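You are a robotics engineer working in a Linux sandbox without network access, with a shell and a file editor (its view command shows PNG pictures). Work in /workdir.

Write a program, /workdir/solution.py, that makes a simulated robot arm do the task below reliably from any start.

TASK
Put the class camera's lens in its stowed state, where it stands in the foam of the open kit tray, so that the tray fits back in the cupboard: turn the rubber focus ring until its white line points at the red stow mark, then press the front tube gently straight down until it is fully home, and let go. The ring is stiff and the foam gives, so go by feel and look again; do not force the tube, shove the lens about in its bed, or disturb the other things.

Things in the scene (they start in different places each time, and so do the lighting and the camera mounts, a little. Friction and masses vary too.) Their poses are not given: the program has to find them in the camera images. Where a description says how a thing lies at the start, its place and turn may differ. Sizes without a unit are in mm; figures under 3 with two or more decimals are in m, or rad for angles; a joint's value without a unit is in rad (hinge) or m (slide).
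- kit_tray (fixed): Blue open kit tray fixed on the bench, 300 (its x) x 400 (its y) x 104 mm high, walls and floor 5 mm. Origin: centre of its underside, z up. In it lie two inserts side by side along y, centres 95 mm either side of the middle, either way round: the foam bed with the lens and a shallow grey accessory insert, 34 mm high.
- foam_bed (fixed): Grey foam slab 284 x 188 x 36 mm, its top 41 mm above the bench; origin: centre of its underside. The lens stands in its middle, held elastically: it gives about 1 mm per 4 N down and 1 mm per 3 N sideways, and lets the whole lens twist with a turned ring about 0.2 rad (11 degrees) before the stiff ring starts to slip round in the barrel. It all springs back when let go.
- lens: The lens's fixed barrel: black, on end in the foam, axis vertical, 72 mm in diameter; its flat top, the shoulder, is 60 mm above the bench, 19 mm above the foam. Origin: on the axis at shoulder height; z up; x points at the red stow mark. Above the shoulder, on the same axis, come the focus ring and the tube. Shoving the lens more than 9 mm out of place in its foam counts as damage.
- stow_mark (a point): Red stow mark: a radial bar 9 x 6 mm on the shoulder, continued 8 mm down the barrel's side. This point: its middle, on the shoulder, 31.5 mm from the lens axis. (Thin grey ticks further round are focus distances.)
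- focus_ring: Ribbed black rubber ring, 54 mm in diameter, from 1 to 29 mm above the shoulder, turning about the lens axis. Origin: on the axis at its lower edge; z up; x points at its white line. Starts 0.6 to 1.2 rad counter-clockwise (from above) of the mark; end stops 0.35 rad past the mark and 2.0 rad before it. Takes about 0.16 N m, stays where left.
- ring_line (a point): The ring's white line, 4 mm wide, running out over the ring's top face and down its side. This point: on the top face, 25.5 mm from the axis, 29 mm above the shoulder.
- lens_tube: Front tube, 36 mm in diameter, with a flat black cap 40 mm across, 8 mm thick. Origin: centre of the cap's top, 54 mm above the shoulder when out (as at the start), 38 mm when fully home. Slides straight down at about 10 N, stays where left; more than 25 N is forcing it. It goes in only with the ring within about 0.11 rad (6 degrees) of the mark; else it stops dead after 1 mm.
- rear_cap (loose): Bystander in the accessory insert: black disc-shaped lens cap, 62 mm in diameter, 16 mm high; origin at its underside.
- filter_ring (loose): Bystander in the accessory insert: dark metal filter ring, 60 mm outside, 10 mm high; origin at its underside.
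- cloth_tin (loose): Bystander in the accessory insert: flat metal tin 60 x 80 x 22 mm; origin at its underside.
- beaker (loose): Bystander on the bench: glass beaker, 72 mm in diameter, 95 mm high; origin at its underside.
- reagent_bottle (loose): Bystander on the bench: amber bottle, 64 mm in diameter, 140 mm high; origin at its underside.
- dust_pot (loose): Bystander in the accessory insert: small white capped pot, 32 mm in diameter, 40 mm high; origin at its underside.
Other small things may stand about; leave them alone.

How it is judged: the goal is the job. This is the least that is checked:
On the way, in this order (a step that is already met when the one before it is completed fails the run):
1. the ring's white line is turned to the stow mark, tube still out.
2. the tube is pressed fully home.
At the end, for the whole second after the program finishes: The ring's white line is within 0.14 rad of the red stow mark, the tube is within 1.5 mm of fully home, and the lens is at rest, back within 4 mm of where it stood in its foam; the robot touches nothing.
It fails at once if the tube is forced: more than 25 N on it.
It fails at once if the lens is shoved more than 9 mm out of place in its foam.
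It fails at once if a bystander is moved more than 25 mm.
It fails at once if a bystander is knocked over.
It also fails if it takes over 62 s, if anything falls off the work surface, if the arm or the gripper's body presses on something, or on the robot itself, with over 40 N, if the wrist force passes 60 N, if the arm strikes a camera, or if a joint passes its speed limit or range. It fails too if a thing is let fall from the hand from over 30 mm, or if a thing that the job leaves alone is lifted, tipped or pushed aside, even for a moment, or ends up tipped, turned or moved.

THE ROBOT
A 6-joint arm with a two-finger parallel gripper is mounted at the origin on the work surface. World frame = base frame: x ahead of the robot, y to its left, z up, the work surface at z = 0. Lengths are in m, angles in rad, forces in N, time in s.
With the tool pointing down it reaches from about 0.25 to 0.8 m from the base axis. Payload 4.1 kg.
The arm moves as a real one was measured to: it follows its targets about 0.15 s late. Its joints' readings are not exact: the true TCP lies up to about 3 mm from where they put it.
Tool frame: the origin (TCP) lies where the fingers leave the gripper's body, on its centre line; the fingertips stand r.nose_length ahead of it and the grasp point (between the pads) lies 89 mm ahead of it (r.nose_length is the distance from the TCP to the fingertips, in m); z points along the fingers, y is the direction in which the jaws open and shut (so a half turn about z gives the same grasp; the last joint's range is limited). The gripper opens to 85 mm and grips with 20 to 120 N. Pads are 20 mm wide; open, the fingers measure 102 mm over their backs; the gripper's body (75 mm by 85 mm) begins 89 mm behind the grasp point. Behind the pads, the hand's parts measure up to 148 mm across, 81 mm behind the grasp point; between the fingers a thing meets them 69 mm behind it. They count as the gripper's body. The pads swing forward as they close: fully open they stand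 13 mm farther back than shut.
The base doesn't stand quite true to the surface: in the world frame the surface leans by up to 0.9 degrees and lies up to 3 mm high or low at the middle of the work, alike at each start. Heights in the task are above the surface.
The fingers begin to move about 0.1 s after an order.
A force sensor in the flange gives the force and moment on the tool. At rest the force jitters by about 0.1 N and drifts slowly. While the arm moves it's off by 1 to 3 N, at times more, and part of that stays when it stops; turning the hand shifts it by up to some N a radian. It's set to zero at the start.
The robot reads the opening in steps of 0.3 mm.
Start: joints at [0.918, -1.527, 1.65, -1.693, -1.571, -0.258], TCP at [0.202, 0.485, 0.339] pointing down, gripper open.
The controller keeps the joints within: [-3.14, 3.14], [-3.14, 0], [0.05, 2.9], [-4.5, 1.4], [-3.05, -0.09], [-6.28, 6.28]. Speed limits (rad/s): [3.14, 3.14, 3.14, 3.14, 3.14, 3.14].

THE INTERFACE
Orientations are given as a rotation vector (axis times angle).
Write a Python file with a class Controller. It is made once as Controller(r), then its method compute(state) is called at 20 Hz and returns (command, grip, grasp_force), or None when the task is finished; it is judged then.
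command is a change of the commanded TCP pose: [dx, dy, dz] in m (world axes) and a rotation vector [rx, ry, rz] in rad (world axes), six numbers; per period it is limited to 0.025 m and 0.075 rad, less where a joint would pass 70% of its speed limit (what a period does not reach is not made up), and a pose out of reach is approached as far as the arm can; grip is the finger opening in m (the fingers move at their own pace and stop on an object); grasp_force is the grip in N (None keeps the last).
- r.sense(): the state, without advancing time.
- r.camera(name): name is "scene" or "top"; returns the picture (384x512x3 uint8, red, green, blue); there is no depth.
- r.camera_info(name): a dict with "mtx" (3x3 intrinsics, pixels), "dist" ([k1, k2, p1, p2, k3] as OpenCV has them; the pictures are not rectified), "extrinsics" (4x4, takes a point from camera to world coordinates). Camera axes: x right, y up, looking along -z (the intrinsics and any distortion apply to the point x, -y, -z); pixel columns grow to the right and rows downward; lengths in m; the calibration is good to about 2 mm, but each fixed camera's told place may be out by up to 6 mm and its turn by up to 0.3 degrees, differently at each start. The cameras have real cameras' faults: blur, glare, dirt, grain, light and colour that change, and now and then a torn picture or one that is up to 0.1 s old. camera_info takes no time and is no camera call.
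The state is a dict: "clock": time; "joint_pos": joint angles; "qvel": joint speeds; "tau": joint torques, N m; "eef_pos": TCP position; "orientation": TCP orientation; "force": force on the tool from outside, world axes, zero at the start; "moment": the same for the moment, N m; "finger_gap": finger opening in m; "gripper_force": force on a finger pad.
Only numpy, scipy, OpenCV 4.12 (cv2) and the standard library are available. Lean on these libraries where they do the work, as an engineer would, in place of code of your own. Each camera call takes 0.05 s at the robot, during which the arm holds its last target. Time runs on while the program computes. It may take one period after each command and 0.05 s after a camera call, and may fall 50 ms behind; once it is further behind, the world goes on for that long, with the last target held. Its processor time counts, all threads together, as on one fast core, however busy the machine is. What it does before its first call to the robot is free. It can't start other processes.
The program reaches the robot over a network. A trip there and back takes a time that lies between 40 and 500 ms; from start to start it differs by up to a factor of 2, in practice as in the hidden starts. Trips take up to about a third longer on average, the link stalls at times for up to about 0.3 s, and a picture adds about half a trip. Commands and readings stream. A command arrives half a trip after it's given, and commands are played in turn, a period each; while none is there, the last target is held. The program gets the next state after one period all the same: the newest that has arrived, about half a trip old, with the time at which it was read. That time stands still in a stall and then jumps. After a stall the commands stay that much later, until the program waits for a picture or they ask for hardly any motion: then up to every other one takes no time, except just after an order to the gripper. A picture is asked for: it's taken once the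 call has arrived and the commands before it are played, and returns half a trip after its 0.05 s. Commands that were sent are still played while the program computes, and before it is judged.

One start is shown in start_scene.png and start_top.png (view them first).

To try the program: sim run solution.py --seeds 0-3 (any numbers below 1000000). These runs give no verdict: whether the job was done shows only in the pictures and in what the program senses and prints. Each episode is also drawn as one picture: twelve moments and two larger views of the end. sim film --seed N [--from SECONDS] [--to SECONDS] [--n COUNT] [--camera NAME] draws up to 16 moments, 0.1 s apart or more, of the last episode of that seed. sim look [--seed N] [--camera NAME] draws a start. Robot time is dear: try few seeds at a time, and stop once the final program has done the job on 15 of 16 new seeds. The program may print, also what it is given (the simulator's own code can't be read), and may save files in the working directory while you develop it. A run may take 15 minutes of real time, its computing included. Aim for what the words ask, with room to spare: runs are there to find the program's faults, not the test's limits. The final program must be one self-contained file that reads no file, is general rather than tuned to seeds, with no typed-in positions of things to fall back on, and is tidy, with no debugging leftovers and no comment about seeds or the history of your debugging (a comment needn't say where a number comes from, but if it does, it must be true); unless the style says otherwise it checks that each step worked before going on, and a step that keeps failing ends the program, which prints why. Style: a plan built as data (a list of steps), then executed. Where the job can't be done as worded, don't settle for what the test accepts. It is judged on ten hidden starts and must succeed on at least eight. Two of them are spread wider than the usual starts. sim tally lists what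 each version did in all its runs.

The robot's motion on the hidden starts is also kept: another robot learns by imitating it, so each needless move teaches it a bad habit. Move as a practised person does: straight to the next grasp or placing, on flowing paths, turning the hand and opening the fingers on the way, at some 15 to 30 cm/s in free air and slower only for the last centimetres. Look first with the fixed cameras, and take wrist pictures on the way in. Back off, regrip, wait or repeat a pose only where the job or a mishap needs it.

View /workdir/start_scene.png

View /workdir/start_top.png

```bash
cd /workdir; ls -la; sim --help; sim run --help; sim look --help; sim film --help; python3 -V; nproc
```

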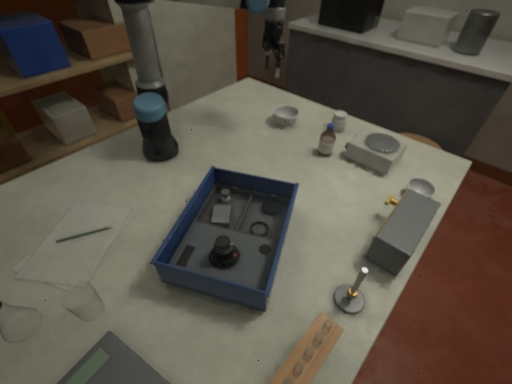

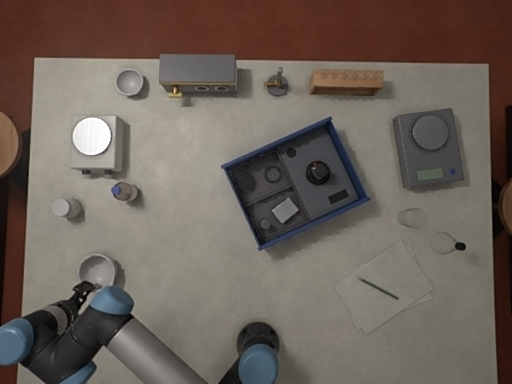

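```text
total 420
drwxr-xr-x  3 agent agent   4096 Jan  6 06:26 .
drwxr-xr-x 23 root  root    4096 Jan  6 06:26 ..
drwxr-xr-x  2 agent agent   4096 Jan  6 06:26 pics
-rw-r--r--  1 agent agent 192439 Jan  1  1970 start_scene.png
-rw-r--r--  1 agent agent 221511 Jan  1  1970 start_top.png
usage: sim [-h] {run,look,film,tally} ...

positional arguments:
  {run,look,film,tally}

options:
  -h, --help            show this help message and exit
usage: sim run [-h] [--seeds SEEDS] [--film] program

positional arguments:
  program

options:
  -h, --help     show this help message and exit
  --seeds SEEDS
  --film
usage: sim look [-h] [--seed SEED] [--camera CAMERA]

options:
  -h, --help       show this help message and exit
  --seed SEED
  --camera CAMERA
usage: sim film [-h] [--seed SEED] [--from START] [--to STOP] [--n N]
                [--camera CAMERA]

options:
  -h, --help       show this help message and exit
  --seed SEED
  --from START
  --to STOP
  --n N
  --camera CAMERA
Python 3.13.15
4
```

```bash
cd /workdir; mkdir -p dev data; cat > dev/grab.py <<'E'
import numpy as np, cv2, pickle, time, os
class Controller:
    def __init__(s,r):
        s.r=r
        d={'nose':r.nose_length,'st':r.sense(),'img':{'top':[],'scene':[]},'t':[]}
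        for n in ('top','scene'):
            d[n]=r.camera_info(n)
        for i in range(4):
            for n in ('top','scene'):
                d['img'][n].append(r.camera(n)); d['t'].append(r.sense()['clock'])
        k=len(os.listdir('/workdir/data'))
        pickle.dump(d,open('/workdir/data/g%03d.pkl'%k,'wb'))
        print(k,d['nose'],d['t']); 
        if k==0: print(d['st'],d['top'],d['scene'],[a for a in dir(r) if a[0]!='_'])
    def compute(s,st): return None
E
time sim run dev/grab.py --seeds 0-1; ls data pics
python3 -c "
import cv2
a=cv2.imread('start_top.png')[110:260,210:380];b=cv2.imread('start_scene.png')[165:315,140:310]
cv2.imwrite('dev/v.png',cv2.resize(cv2.hconcat([a,b]),None,fx=5,fy=5,interpolation=cv2.INTER_CUBIC))"
```

View /workdir/dev/v.png

```text
seed 0: ran (4.3 s)
  peaks (forces smoothed over 0.04 s; joint_speed as a share of its limit): {'wrist_N': 0.03, 'joint_speed': 0.0}
  printed:
    1 0.1077 [0.2583, 0.6, 1.0, 1.35, 1.75, 2.0833, 2.5, 2.8917]
seed 1: ran (3.36 s)
  peaks (forces smoothed over 0.04 s; joint_speed as a share of its limit): {'wrist_N': 0.03, 'joint_speed': 0.0}
  printed:
    0 0.1077 [0.1833, 0.4583, 0.725, 0.9833, 1.25, 1.4667, 1.75, 2.0]
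    {'clock': 0.0, 'joint_pos': array([ 0.917904, -1.527084,  1.649604, -1.693224, -1.570788, -0.258084]), 'qvel': array([-0.00035355,  0.00013572, -0.00055356, -0.00057889,  0.00107117,
            0.00079265]), 'tau': array([ 4.06277648e-01, -2.48816731e+01, -2.29550841e+01, -2.51576138e+00,
            2.82826431e-02,  4.30996002e-03]), 'eef_pos': array([0.20192752, 0.48461788, 0.33885102]), 'orientation': array([ 2.61395975e+00,  1.74260735e+00, -1.41441804e-04]), 'force': array([0., 0., 0.]), 'moment': array([0.00662013, 0.00441316, 0.00249454]), 'gripper_force': 0.0, 'finger_gap': 0.085536} {'mtx': array([[351.616,   0.   , 255.5  ],
           [  0.   , 351.616, 191.5  ],
           [  0.   ,   0.   ,   1.   ]]), 'dist': array([-0.05,  0.06,  0.  ,  0.  ,  0.  ]), 'extrinsics': array([[-0.02011787,  0.99387358, -0.10867648,  0.42333055],
           [-0.99979087, -0.01959926,  0.00583815,  0.02909441],
           [ 0.0036724 ,  0.1087712 ,  0.99406003,  1.27326755],
           [ 0.        ,  0.        ,  0.        ,  1.        ]])} {'mtx': array([[279.648     ,   0.        , 255.64933333],
           [  0.        , 279.648     , 197.24933333],
           [  0.        ,   0.        ,   1.        ]]), 'dist': array([0., 0., 0., 0., 0.]), 'extrinsics': array([[ 0.79569225, -0.4249007 ,  0.43166333,  0.93977872],
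           [ 0.60554359,  0.54178237, -0.58291408, -0.50312558],
           [ 0.01381302,  0.72521118,  0.68838793,  0.71245498],
           [ 0.        ,  0.        ,  0.        ,  1.        ]])} ['MotionError', 'camera', 'camera_info', 'nose_length', 'sense']
2 run
data:
g000.pkl
g001.pkl

pics:

real	0m8.780s
user	0m0.024s
sys	0m0.008s
```

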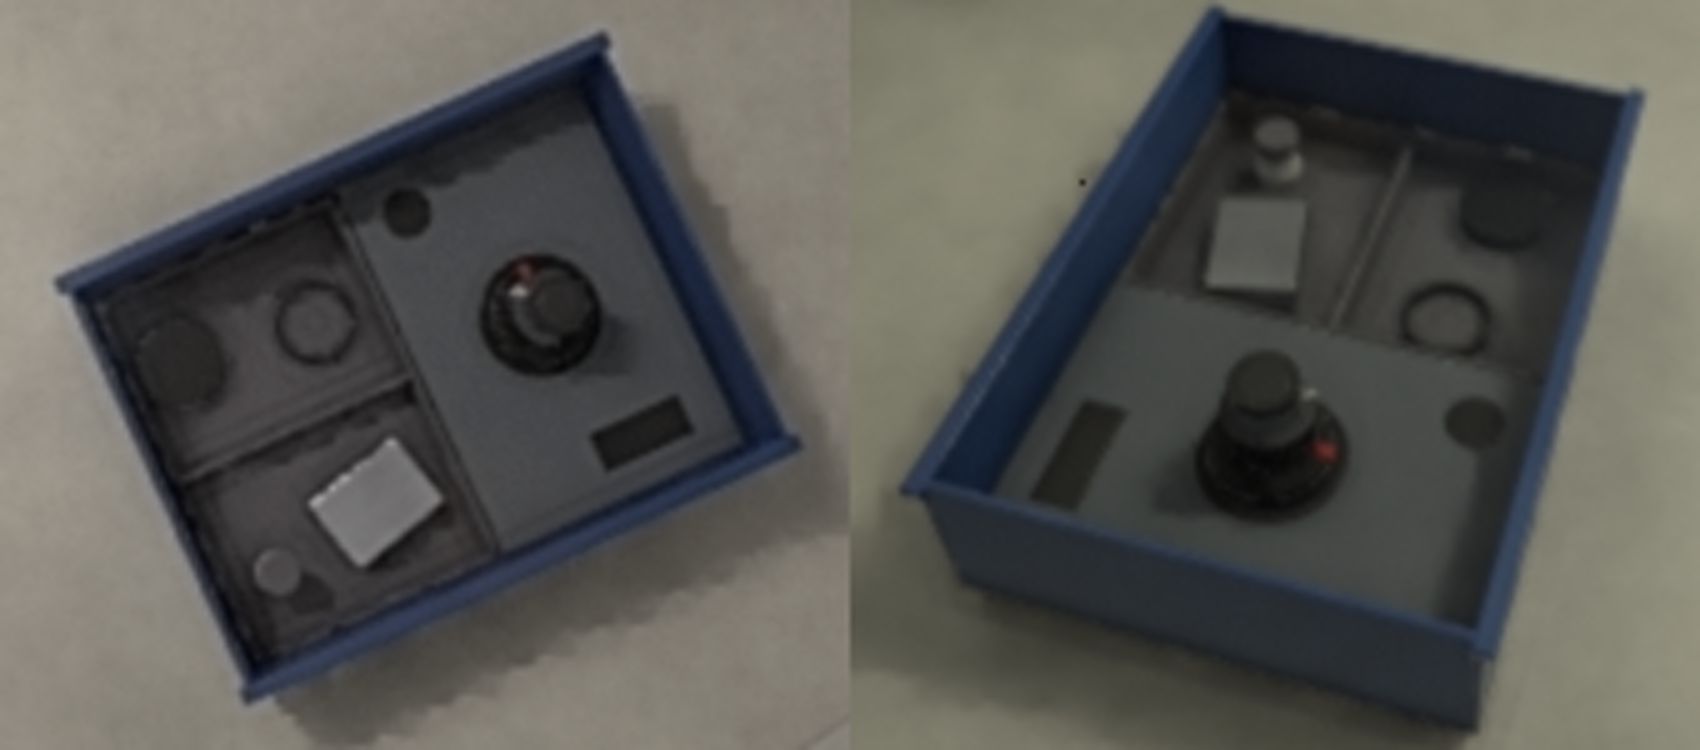

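```bash
cd /workdir; mv data/g001.pkl data/s0.pkl; mv data/g000.pkl data/s1.pkl; cat > dev/grab.py <<'E'
import numpy as np, cv2, pickle
class Controller:
    def __init__(s,r):
        d={'img':{'top':[],'scene':[]},'t':[]}
        for n in ('top','scene'):
            d[n]=r.camera_info(n)
        for i in range(3):
            for n in ('top','scene'):
                d['img'][n].append(r.camera(n)); d['t'].append(r.sense()['clock'])
        k=int(d['top']['extrinsics'][0,3]*1e8)
        pickle.dump(d,open('/workdir/data/g%d.pkl'%k,'wb'))
        print('KEY',k,d['t'])
    def compute(s,st): return None
E
sim run dev/grab.py --seeds 2-15 > dev/o.txt; python3 - <<'E'
import re,os
t=open('/workdir/dev/o.txt').read()
for s,k,r in re.findall(r'seed (\d+):.*?KEY (\d+) (.*?)\n',t,re.S):
    os.rename(f'/workdir/data/g{k}.pkl',f'/workdir/data/s{s}.pkl'); print(s,r)
E
cat > dev/m.py <<'E'
import pickle,cv2,numpy as np
for n in ('top','scene'):
    ims=[]
    for s in range(16):
        d=pickle.load(open(f'data/s{s}.pkl','rb')); ims.append(d['img'][n][0][:,:,::-1]); print(n,s,d[n]['extrinsics'][:3,3].round(3),d[n]['mtx'][0,0])
    cv2.imwrite(f'dev/{n}.png',np.vstack([np.hstack(ims[i*4:i*4+4]) for i in range(4)]))
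E
python3 dev/m.py; ls pics
```

View /workdir/dev/top.png

View /workdir/dev/scene.png

```text
2 [0.2583, 0.5333, 0.8333, 1.1, 1.3667, 1.6583]
3 [0.1917, 0.4917, 0.75, 1.0167, 1.2917, 1.575]
4 [0.175, 0.3917, 0.5917, 0.8083, 1.05, 1.2417]
5 [0.1167, 0.525, 0.775, 1.0167, 1.3, 1.5333]
6 [0.175, 0.4167, 0.6667, 0.9083, 1.3583, 1.6]
7 [0.175, 0.4417, 0.675, 0.9167, 1.1833, 1.4833]
8 [0.2667, 0.65, 0.9583, 1.2833, 1.5917, 1.9083]
9 [0.2, 0.4833, 0.725, 1.0167, 1.2917, 1.6]
10 [0.2333, 0.5583, 0.9083, 1.275, 1.6417, 2.0]
11 [0.1917, 0.45, 0.7, 0.925, 1.1667, 1.425]
12 [0.1583, 0.4083, 0.65, 0.9, 1.125, 1.375]
13 [0.1917, 0.5167, 0.825, 1.15, 1.4667, 1.75]
14 [0.25, 0.6417, 0.9917, 1.3167, 1.65, 2.0083]
15 [0.1667, 0.4, 0.6083, 0.8167, 1.0417, 1.2333]
top 0 [0.441 0.018 1.253] 351.616
top 1 [0.423 0.029 1.273] 351.616
top 2 [0.435 0.046 1.279] 351.616
top 3 [0.448 0.029 1.28 ] 351.616
top 4 [0.424 0.016 1.277] 351.616
top 5 [0.433 0.041 1.264] 351.616
top 6 [0.461 0.015 1.267] 351.616
top 7 [0.42  0.02  1.257] 351.616
top 8 [0.455 0.038 1.27 ] 351.616
top 9 [0.434 0.028 1.278] 351.616
top 10 [0.46  0.019 1.284] 351.616
top 11 [0.43  0.021 1.284] 351.616
top 12 [0.443 0.036 1.267] 351.616
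top 13 [0.458 0.026 1.28 ] 351.616
top 14 [0.455 0.029 1.271] 351.616
top 15 [0.431 0.033 1.279] 351.616
scene 0 [ 0.936 -0.481  0.751] 279.648
scene 1 [ 0.94  -0.503  0.712] 279.648
scene 2 [ 0.956 -0.475  0.737] 279.648
scene 3 [ 0.955 -0.491  0.738] 279.648
scene 4 [ 0.953 -0.466  0.737] 279.648
scene 5 [ 0.943 -0.494  0.737] 279.648
scene 6 [ 0.938 -0.487  0.743] 279.648
scene 7 [ 0.931 -0.499  0.712] 279.648
scene 8 [ 0.97  -0.483  0.712] 279.648
scene 9 [ 0.944 -0.475  0.723] 279.648
scene 10 [ 0.94  -0.477  0.735] 279.648
scene 11 [ 0.931 -0.465  0.736] 279.648
scene 12 [ 0.943 -0.476  0.746] 279.648
scene 13 [ 0.961 -0.48   0.74 ] 279.648
scene 14 [ 0.956 -0.492  0.73 ] 279.648
scene 15 [ 0.939 -0.506  0.722] 279.648
```

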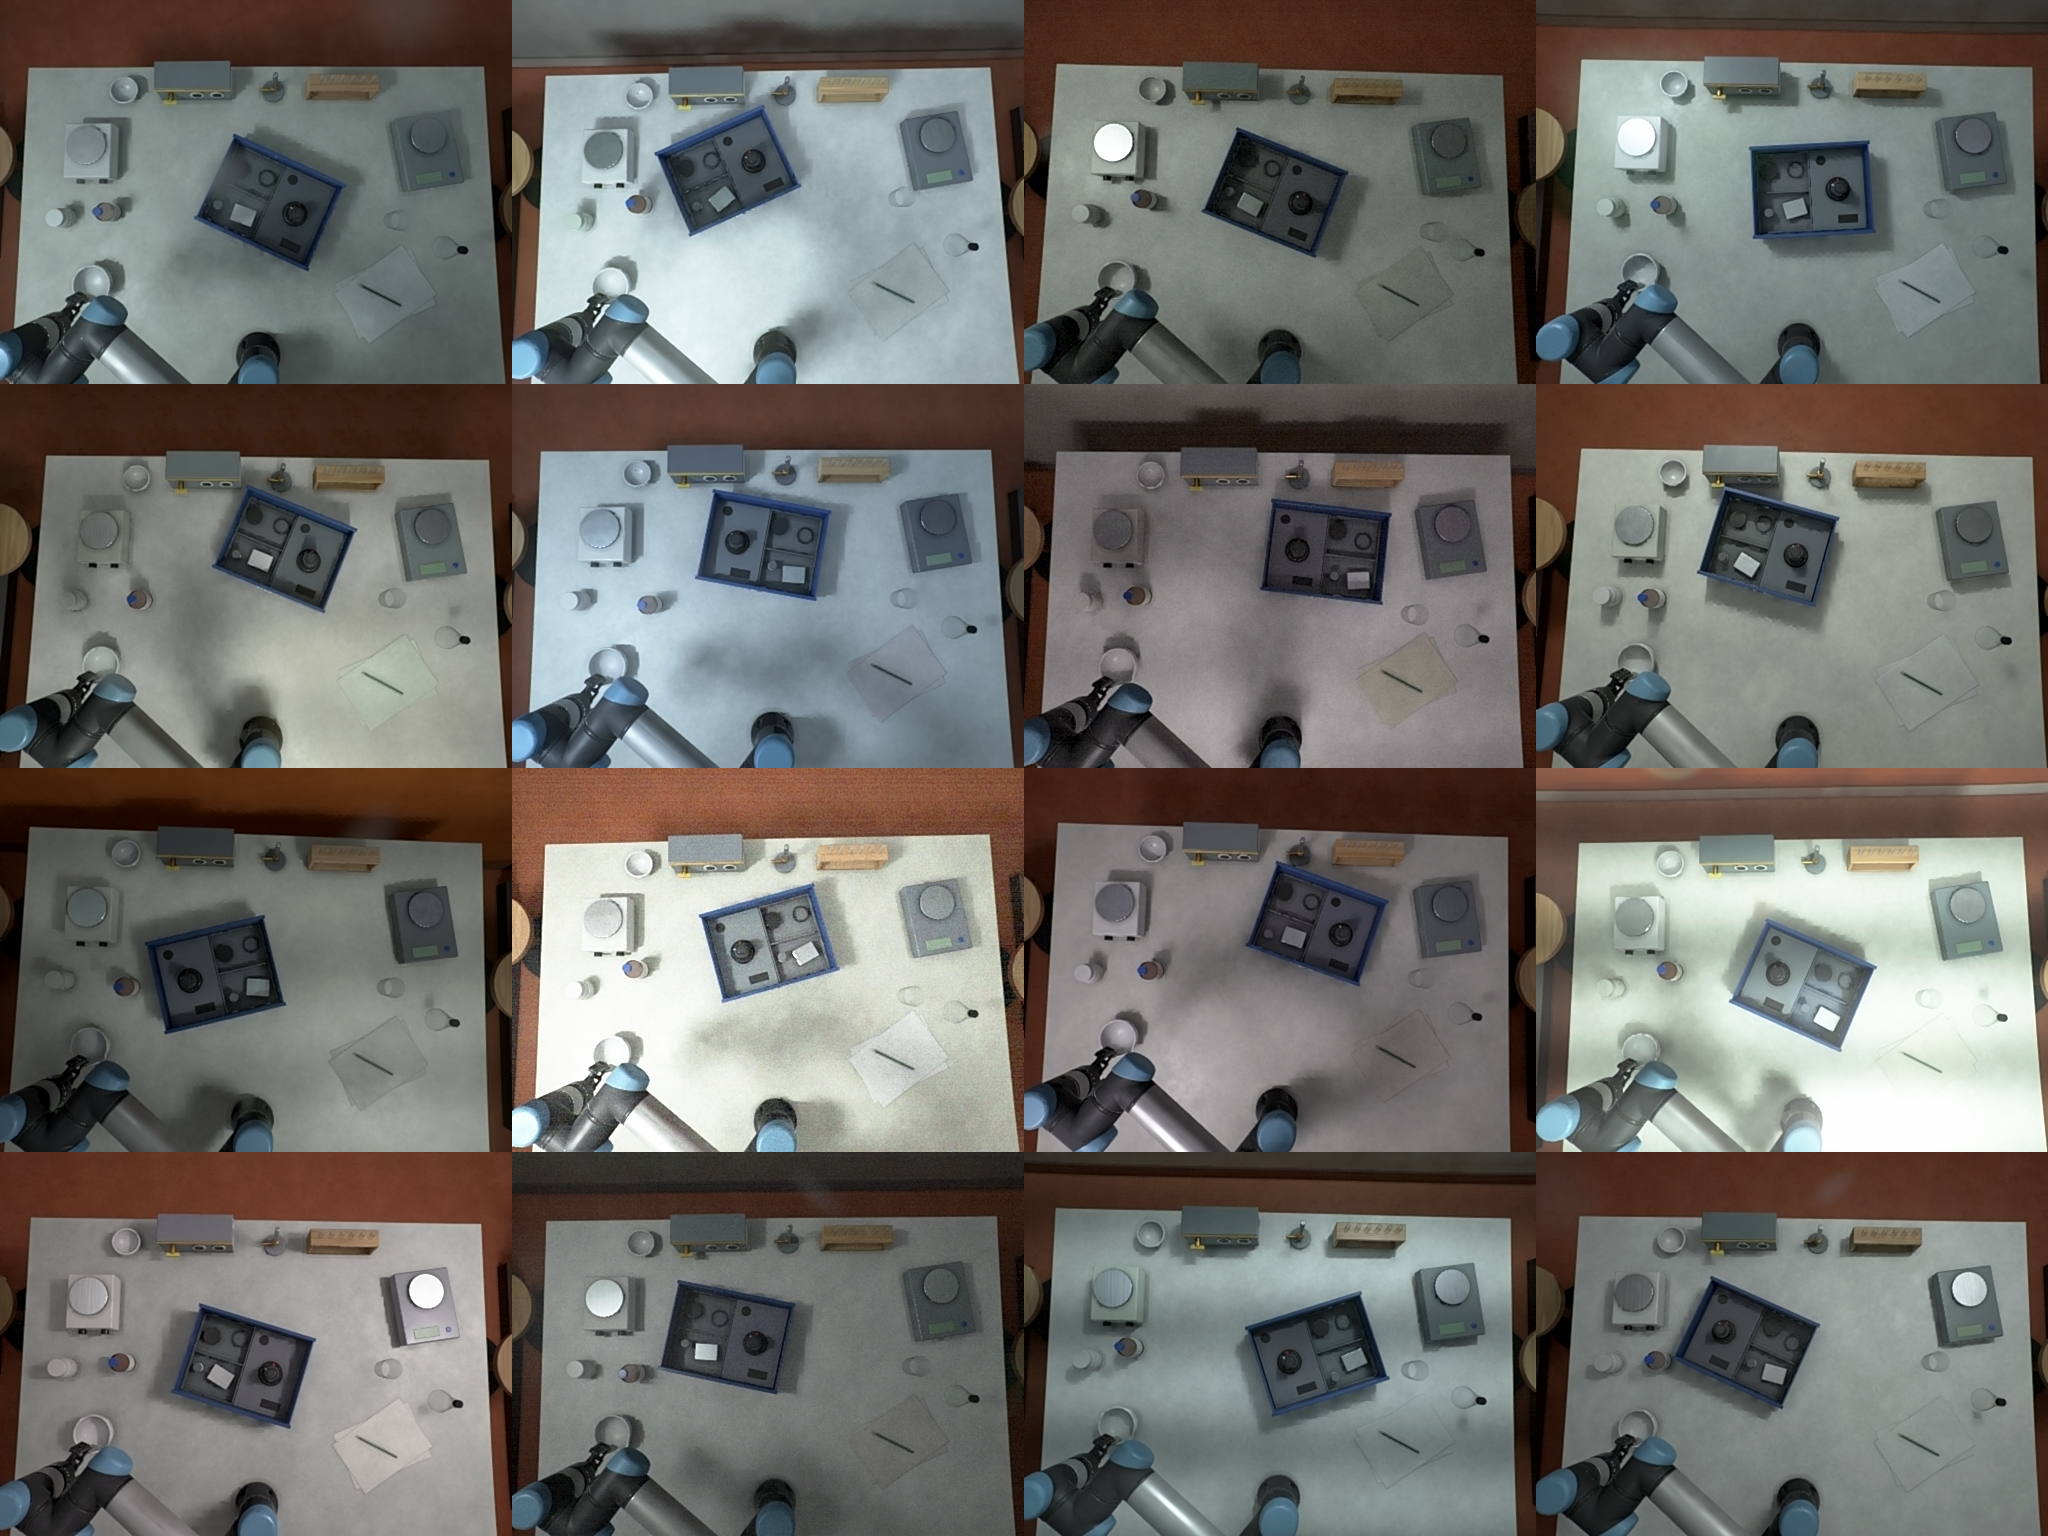

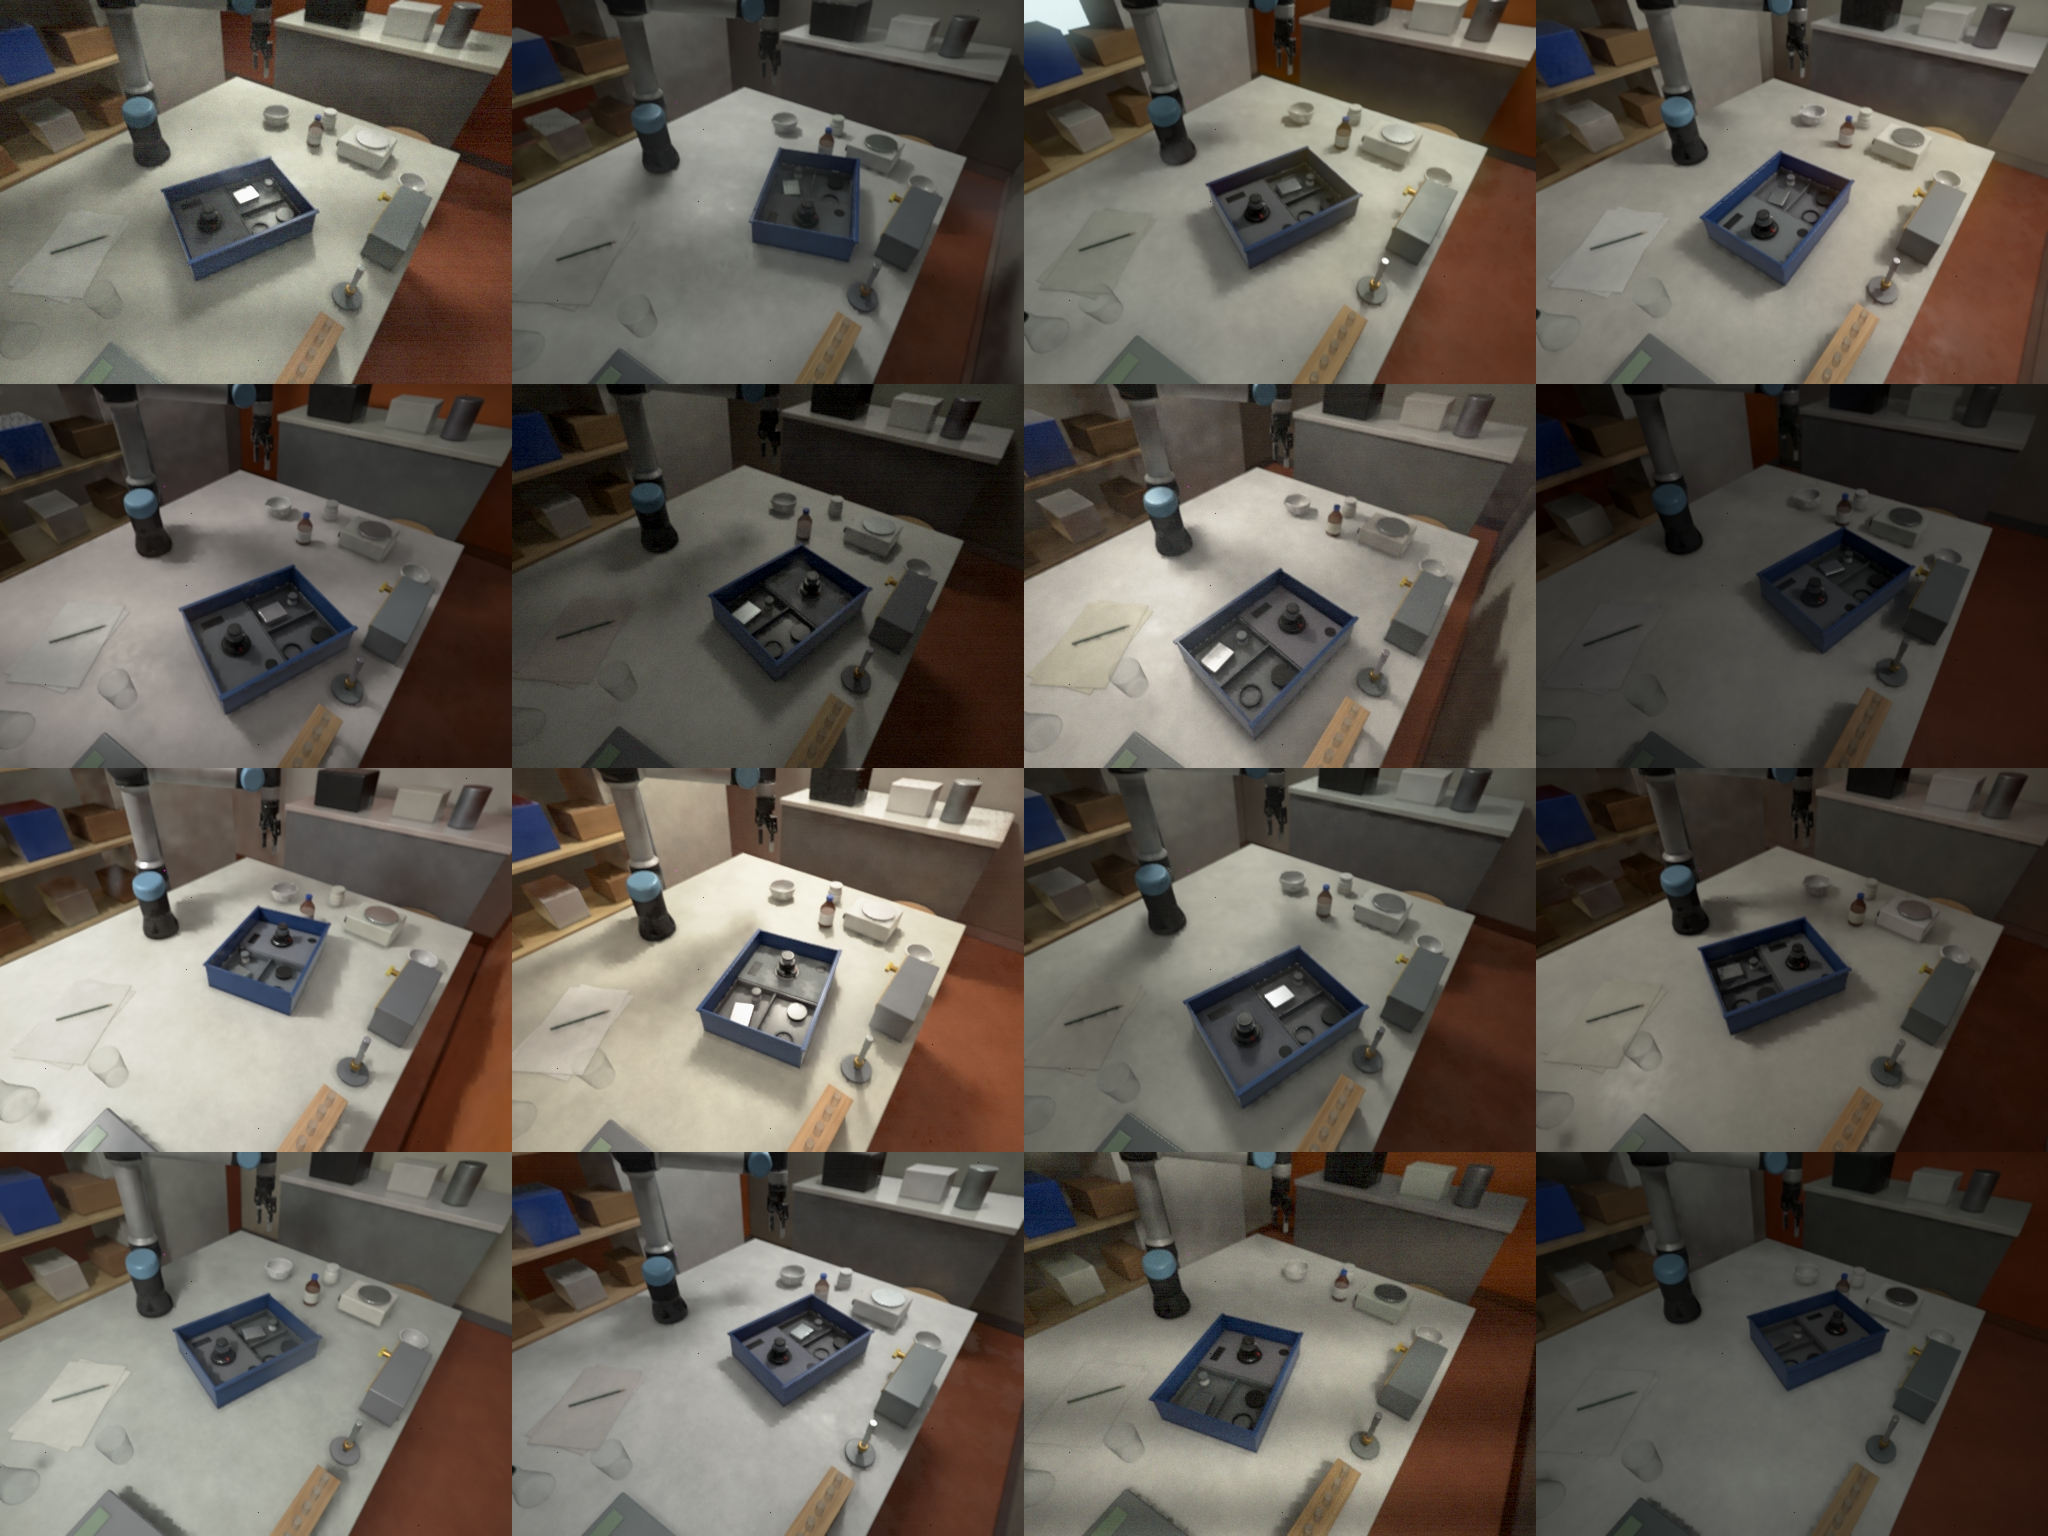

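```bash
cd /workdir; cat > dev/v0.py <<'E'
import pickle,cv2,numpy as np
class Cam:
    def __init__(s,i):
        s.K=i['mtx'];s.D=i['dist'];E=i['extrinsics'];s.R=E[:3,:3]@np.diag([1,-1,-1.]);s.c=E[:3,3]
    def proj(s,P):
        P=np.asarray(P,float);q=(P-s.c)@s.R;x=q[...,:2]/q[...,2:];r2=(x*x).sum(-1,keepdims=True)
        x=x*(1+s.D[0]*r2+s.D[1]*r2*r2);return x*s.K[0,0]+s.K[:2,2]
    def back(s,uv,z):
        x=cv2.undistortPoints(np.asarray(uv,float).reshape(-1,1,2),s.K,s.D).reshape(-1,2)
        d=np.c_[x,np.ones(len(x))]@s.R.T;return s.c+d*((z-s.c[2])/d[:,2:])
def tray(im,cam):
    f=cv2.GaussianBlur(im.astype(np.float32),(0,0),0.8)
    b=(f[...,2]-(f[...,0]+f[...,1])/2)/(f.sum(2)/3+10)
    m=(b>0.35).astype(np.uint8)
    m=cv2.morphologyEx(m,cv2.MORPH_CLOSE,np.ones((3,3)))
    cs,_=cv2.findContours(m,cv2.RETR_EXTERNAL,cv2.CHAIN_APPROX_NONE)
    best=None
    for c in cs:
        if len(c)<100: continue
        P=cam.back(c[:,0],0.104)[:,:2]
        (x,y),(w,h),a=cv2.minAreaRect((P*1000).astype(np.float32))
        if w>h: w,h,a=h,w,a-90
        e=abs(w-310)+abs(h-410)
        if best is None or e<best[0]: best=(e,x/1e3,y/1e3,w,h,(np.radians(a)+np.pi/2)%np.pi-np.pi/2)
    return best
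if __name__=='__main__':
  T=[];S=[]
  for s in range(16):
    d=pickle.load(open(f'data/s{s}.pkl','rb'));ct=Cam(d['top']);cs=Cam(d['scene'])
    it=np.mean(d['img']['top'],0);isc=np.mean(d['img']['scene'],0)
    t=tray(it,ct);print(s,np.round(t,3))
    c=[np.array([t[1]-k*.095*np.sin(t[5]),t[2]+k*.095*np.cos(t[5]),.08]) for k in (1,-1)]
    def sc(p):
        u,v=ct.proj(p).astype(int);return it[v-8:v+9,u-8:u+9].mean()/it[v-16:v+17,u-16:u+17].mean()
    p=min(c,key=sc);print(p)
    for im,cam,L in((it,ct,T),(isc,cs,S)):
        u,v=cam.proj(p).astype(int);cr=im[v-20:v+20,u-20:u+20];cr=np.clip(cr/np.median(cr)*100,0,255).astype(np.uint8)
        L.append(cv2.resize(cr[:,:,::-1],None,fx=10,fy=10,interpolation=cv2.INTER_NEAREST))
  for n,ims in(('top',T),('scene',S)):
    cv2.imwrite(f'dev/{n}.png',np.vstack([np.hstack(ims[i*4:i*4+4]) for i in range(4)]))
E
python3 dev/v0.py
```

View /workdir/dev/top.png

View /workdir/dev/scene.png

```text
0 [ 9.06800e+00  5.25000e-01 -4.00000e-02  3.10179e+02  4.01111e+02
 -4.39000e-01]
[ 0.4849384  -0.12598495  0.08      ]
1 [1.00910e+01 6.32000e-01 1.57000e-01 3.09466e+02 4.00443e+02 4.08000e-01]
[0.66969956 0.06941383 0.08      ]
2 [ 2.17770e+01  5.59000e-01  2.30000e-02  3.03535e+02  3.94688e+02
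 -3.67000e-01]
[ 0.52518148 -0.06562057  0.08      ]
3 [ 9.88900e+00  5.45000e-01 -3.40000e-02  3.10429e+02  4.00540e+02
  7.40000e-02]
[ 0.55231647 -0.12919053  0.08      ]
4 [ 2.29780e+01  6.55000e-01 -6.90000e-02  3.04060e+02  3.92961e+02
 -3.84000e-01]
[ 0.61949346 -0.15706864  0.08      ]
5 [ 8.59100e+00  6.52000e-01  2.30000e-02  3.13537e+02  4.04946e+02
 -1.99000e-01]
[0.67040418 0.11614333 0.08      ]
6 [ 2.10170e+01  6.46000e-01 -1.51000e-01  3.01745e+02  3.97238e+02
 -1.08000e-01]
[ 0.65596147 -0.05674215  0.08      ]
7 [ 4.20640e+01  6.53000e-01  1.12000e-01  2.88967e+02  3.88969e+02
 -2.35000e-01]
[0.63044229 0.01916086 0.08      ]
8 [2.03190e+01 5.03000e-01 1.37000e-01 3.05639e+02 3.94043e+02 2.58000e-01]
[0.4789431 0.2283772 0.08     ]
9 [2.78960e+01 6.24000e-01 1.10000e-02 3.00188e+02 3.91916e+02 2.42000e-01]
[0.60155436 0.10347458 0.08      ]
10 [ 1.38740e+01  6.62000e-01 -1.21000e-01  3.10905e+02  3.97031e+02
 -3.24000e-01]
[ 0.63201558 -0.21076916  0.08      ]
Traceback (most recent call last):
  File "/workdir/dev/v0.py", line 31, in <module>
    t=tray(it,ct);print(s,np.round(t,3))
                          ~~~~~~~~^^^^^
TypeError: unsupported operand type(s) for *: 'NoneType' and 'float'
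```

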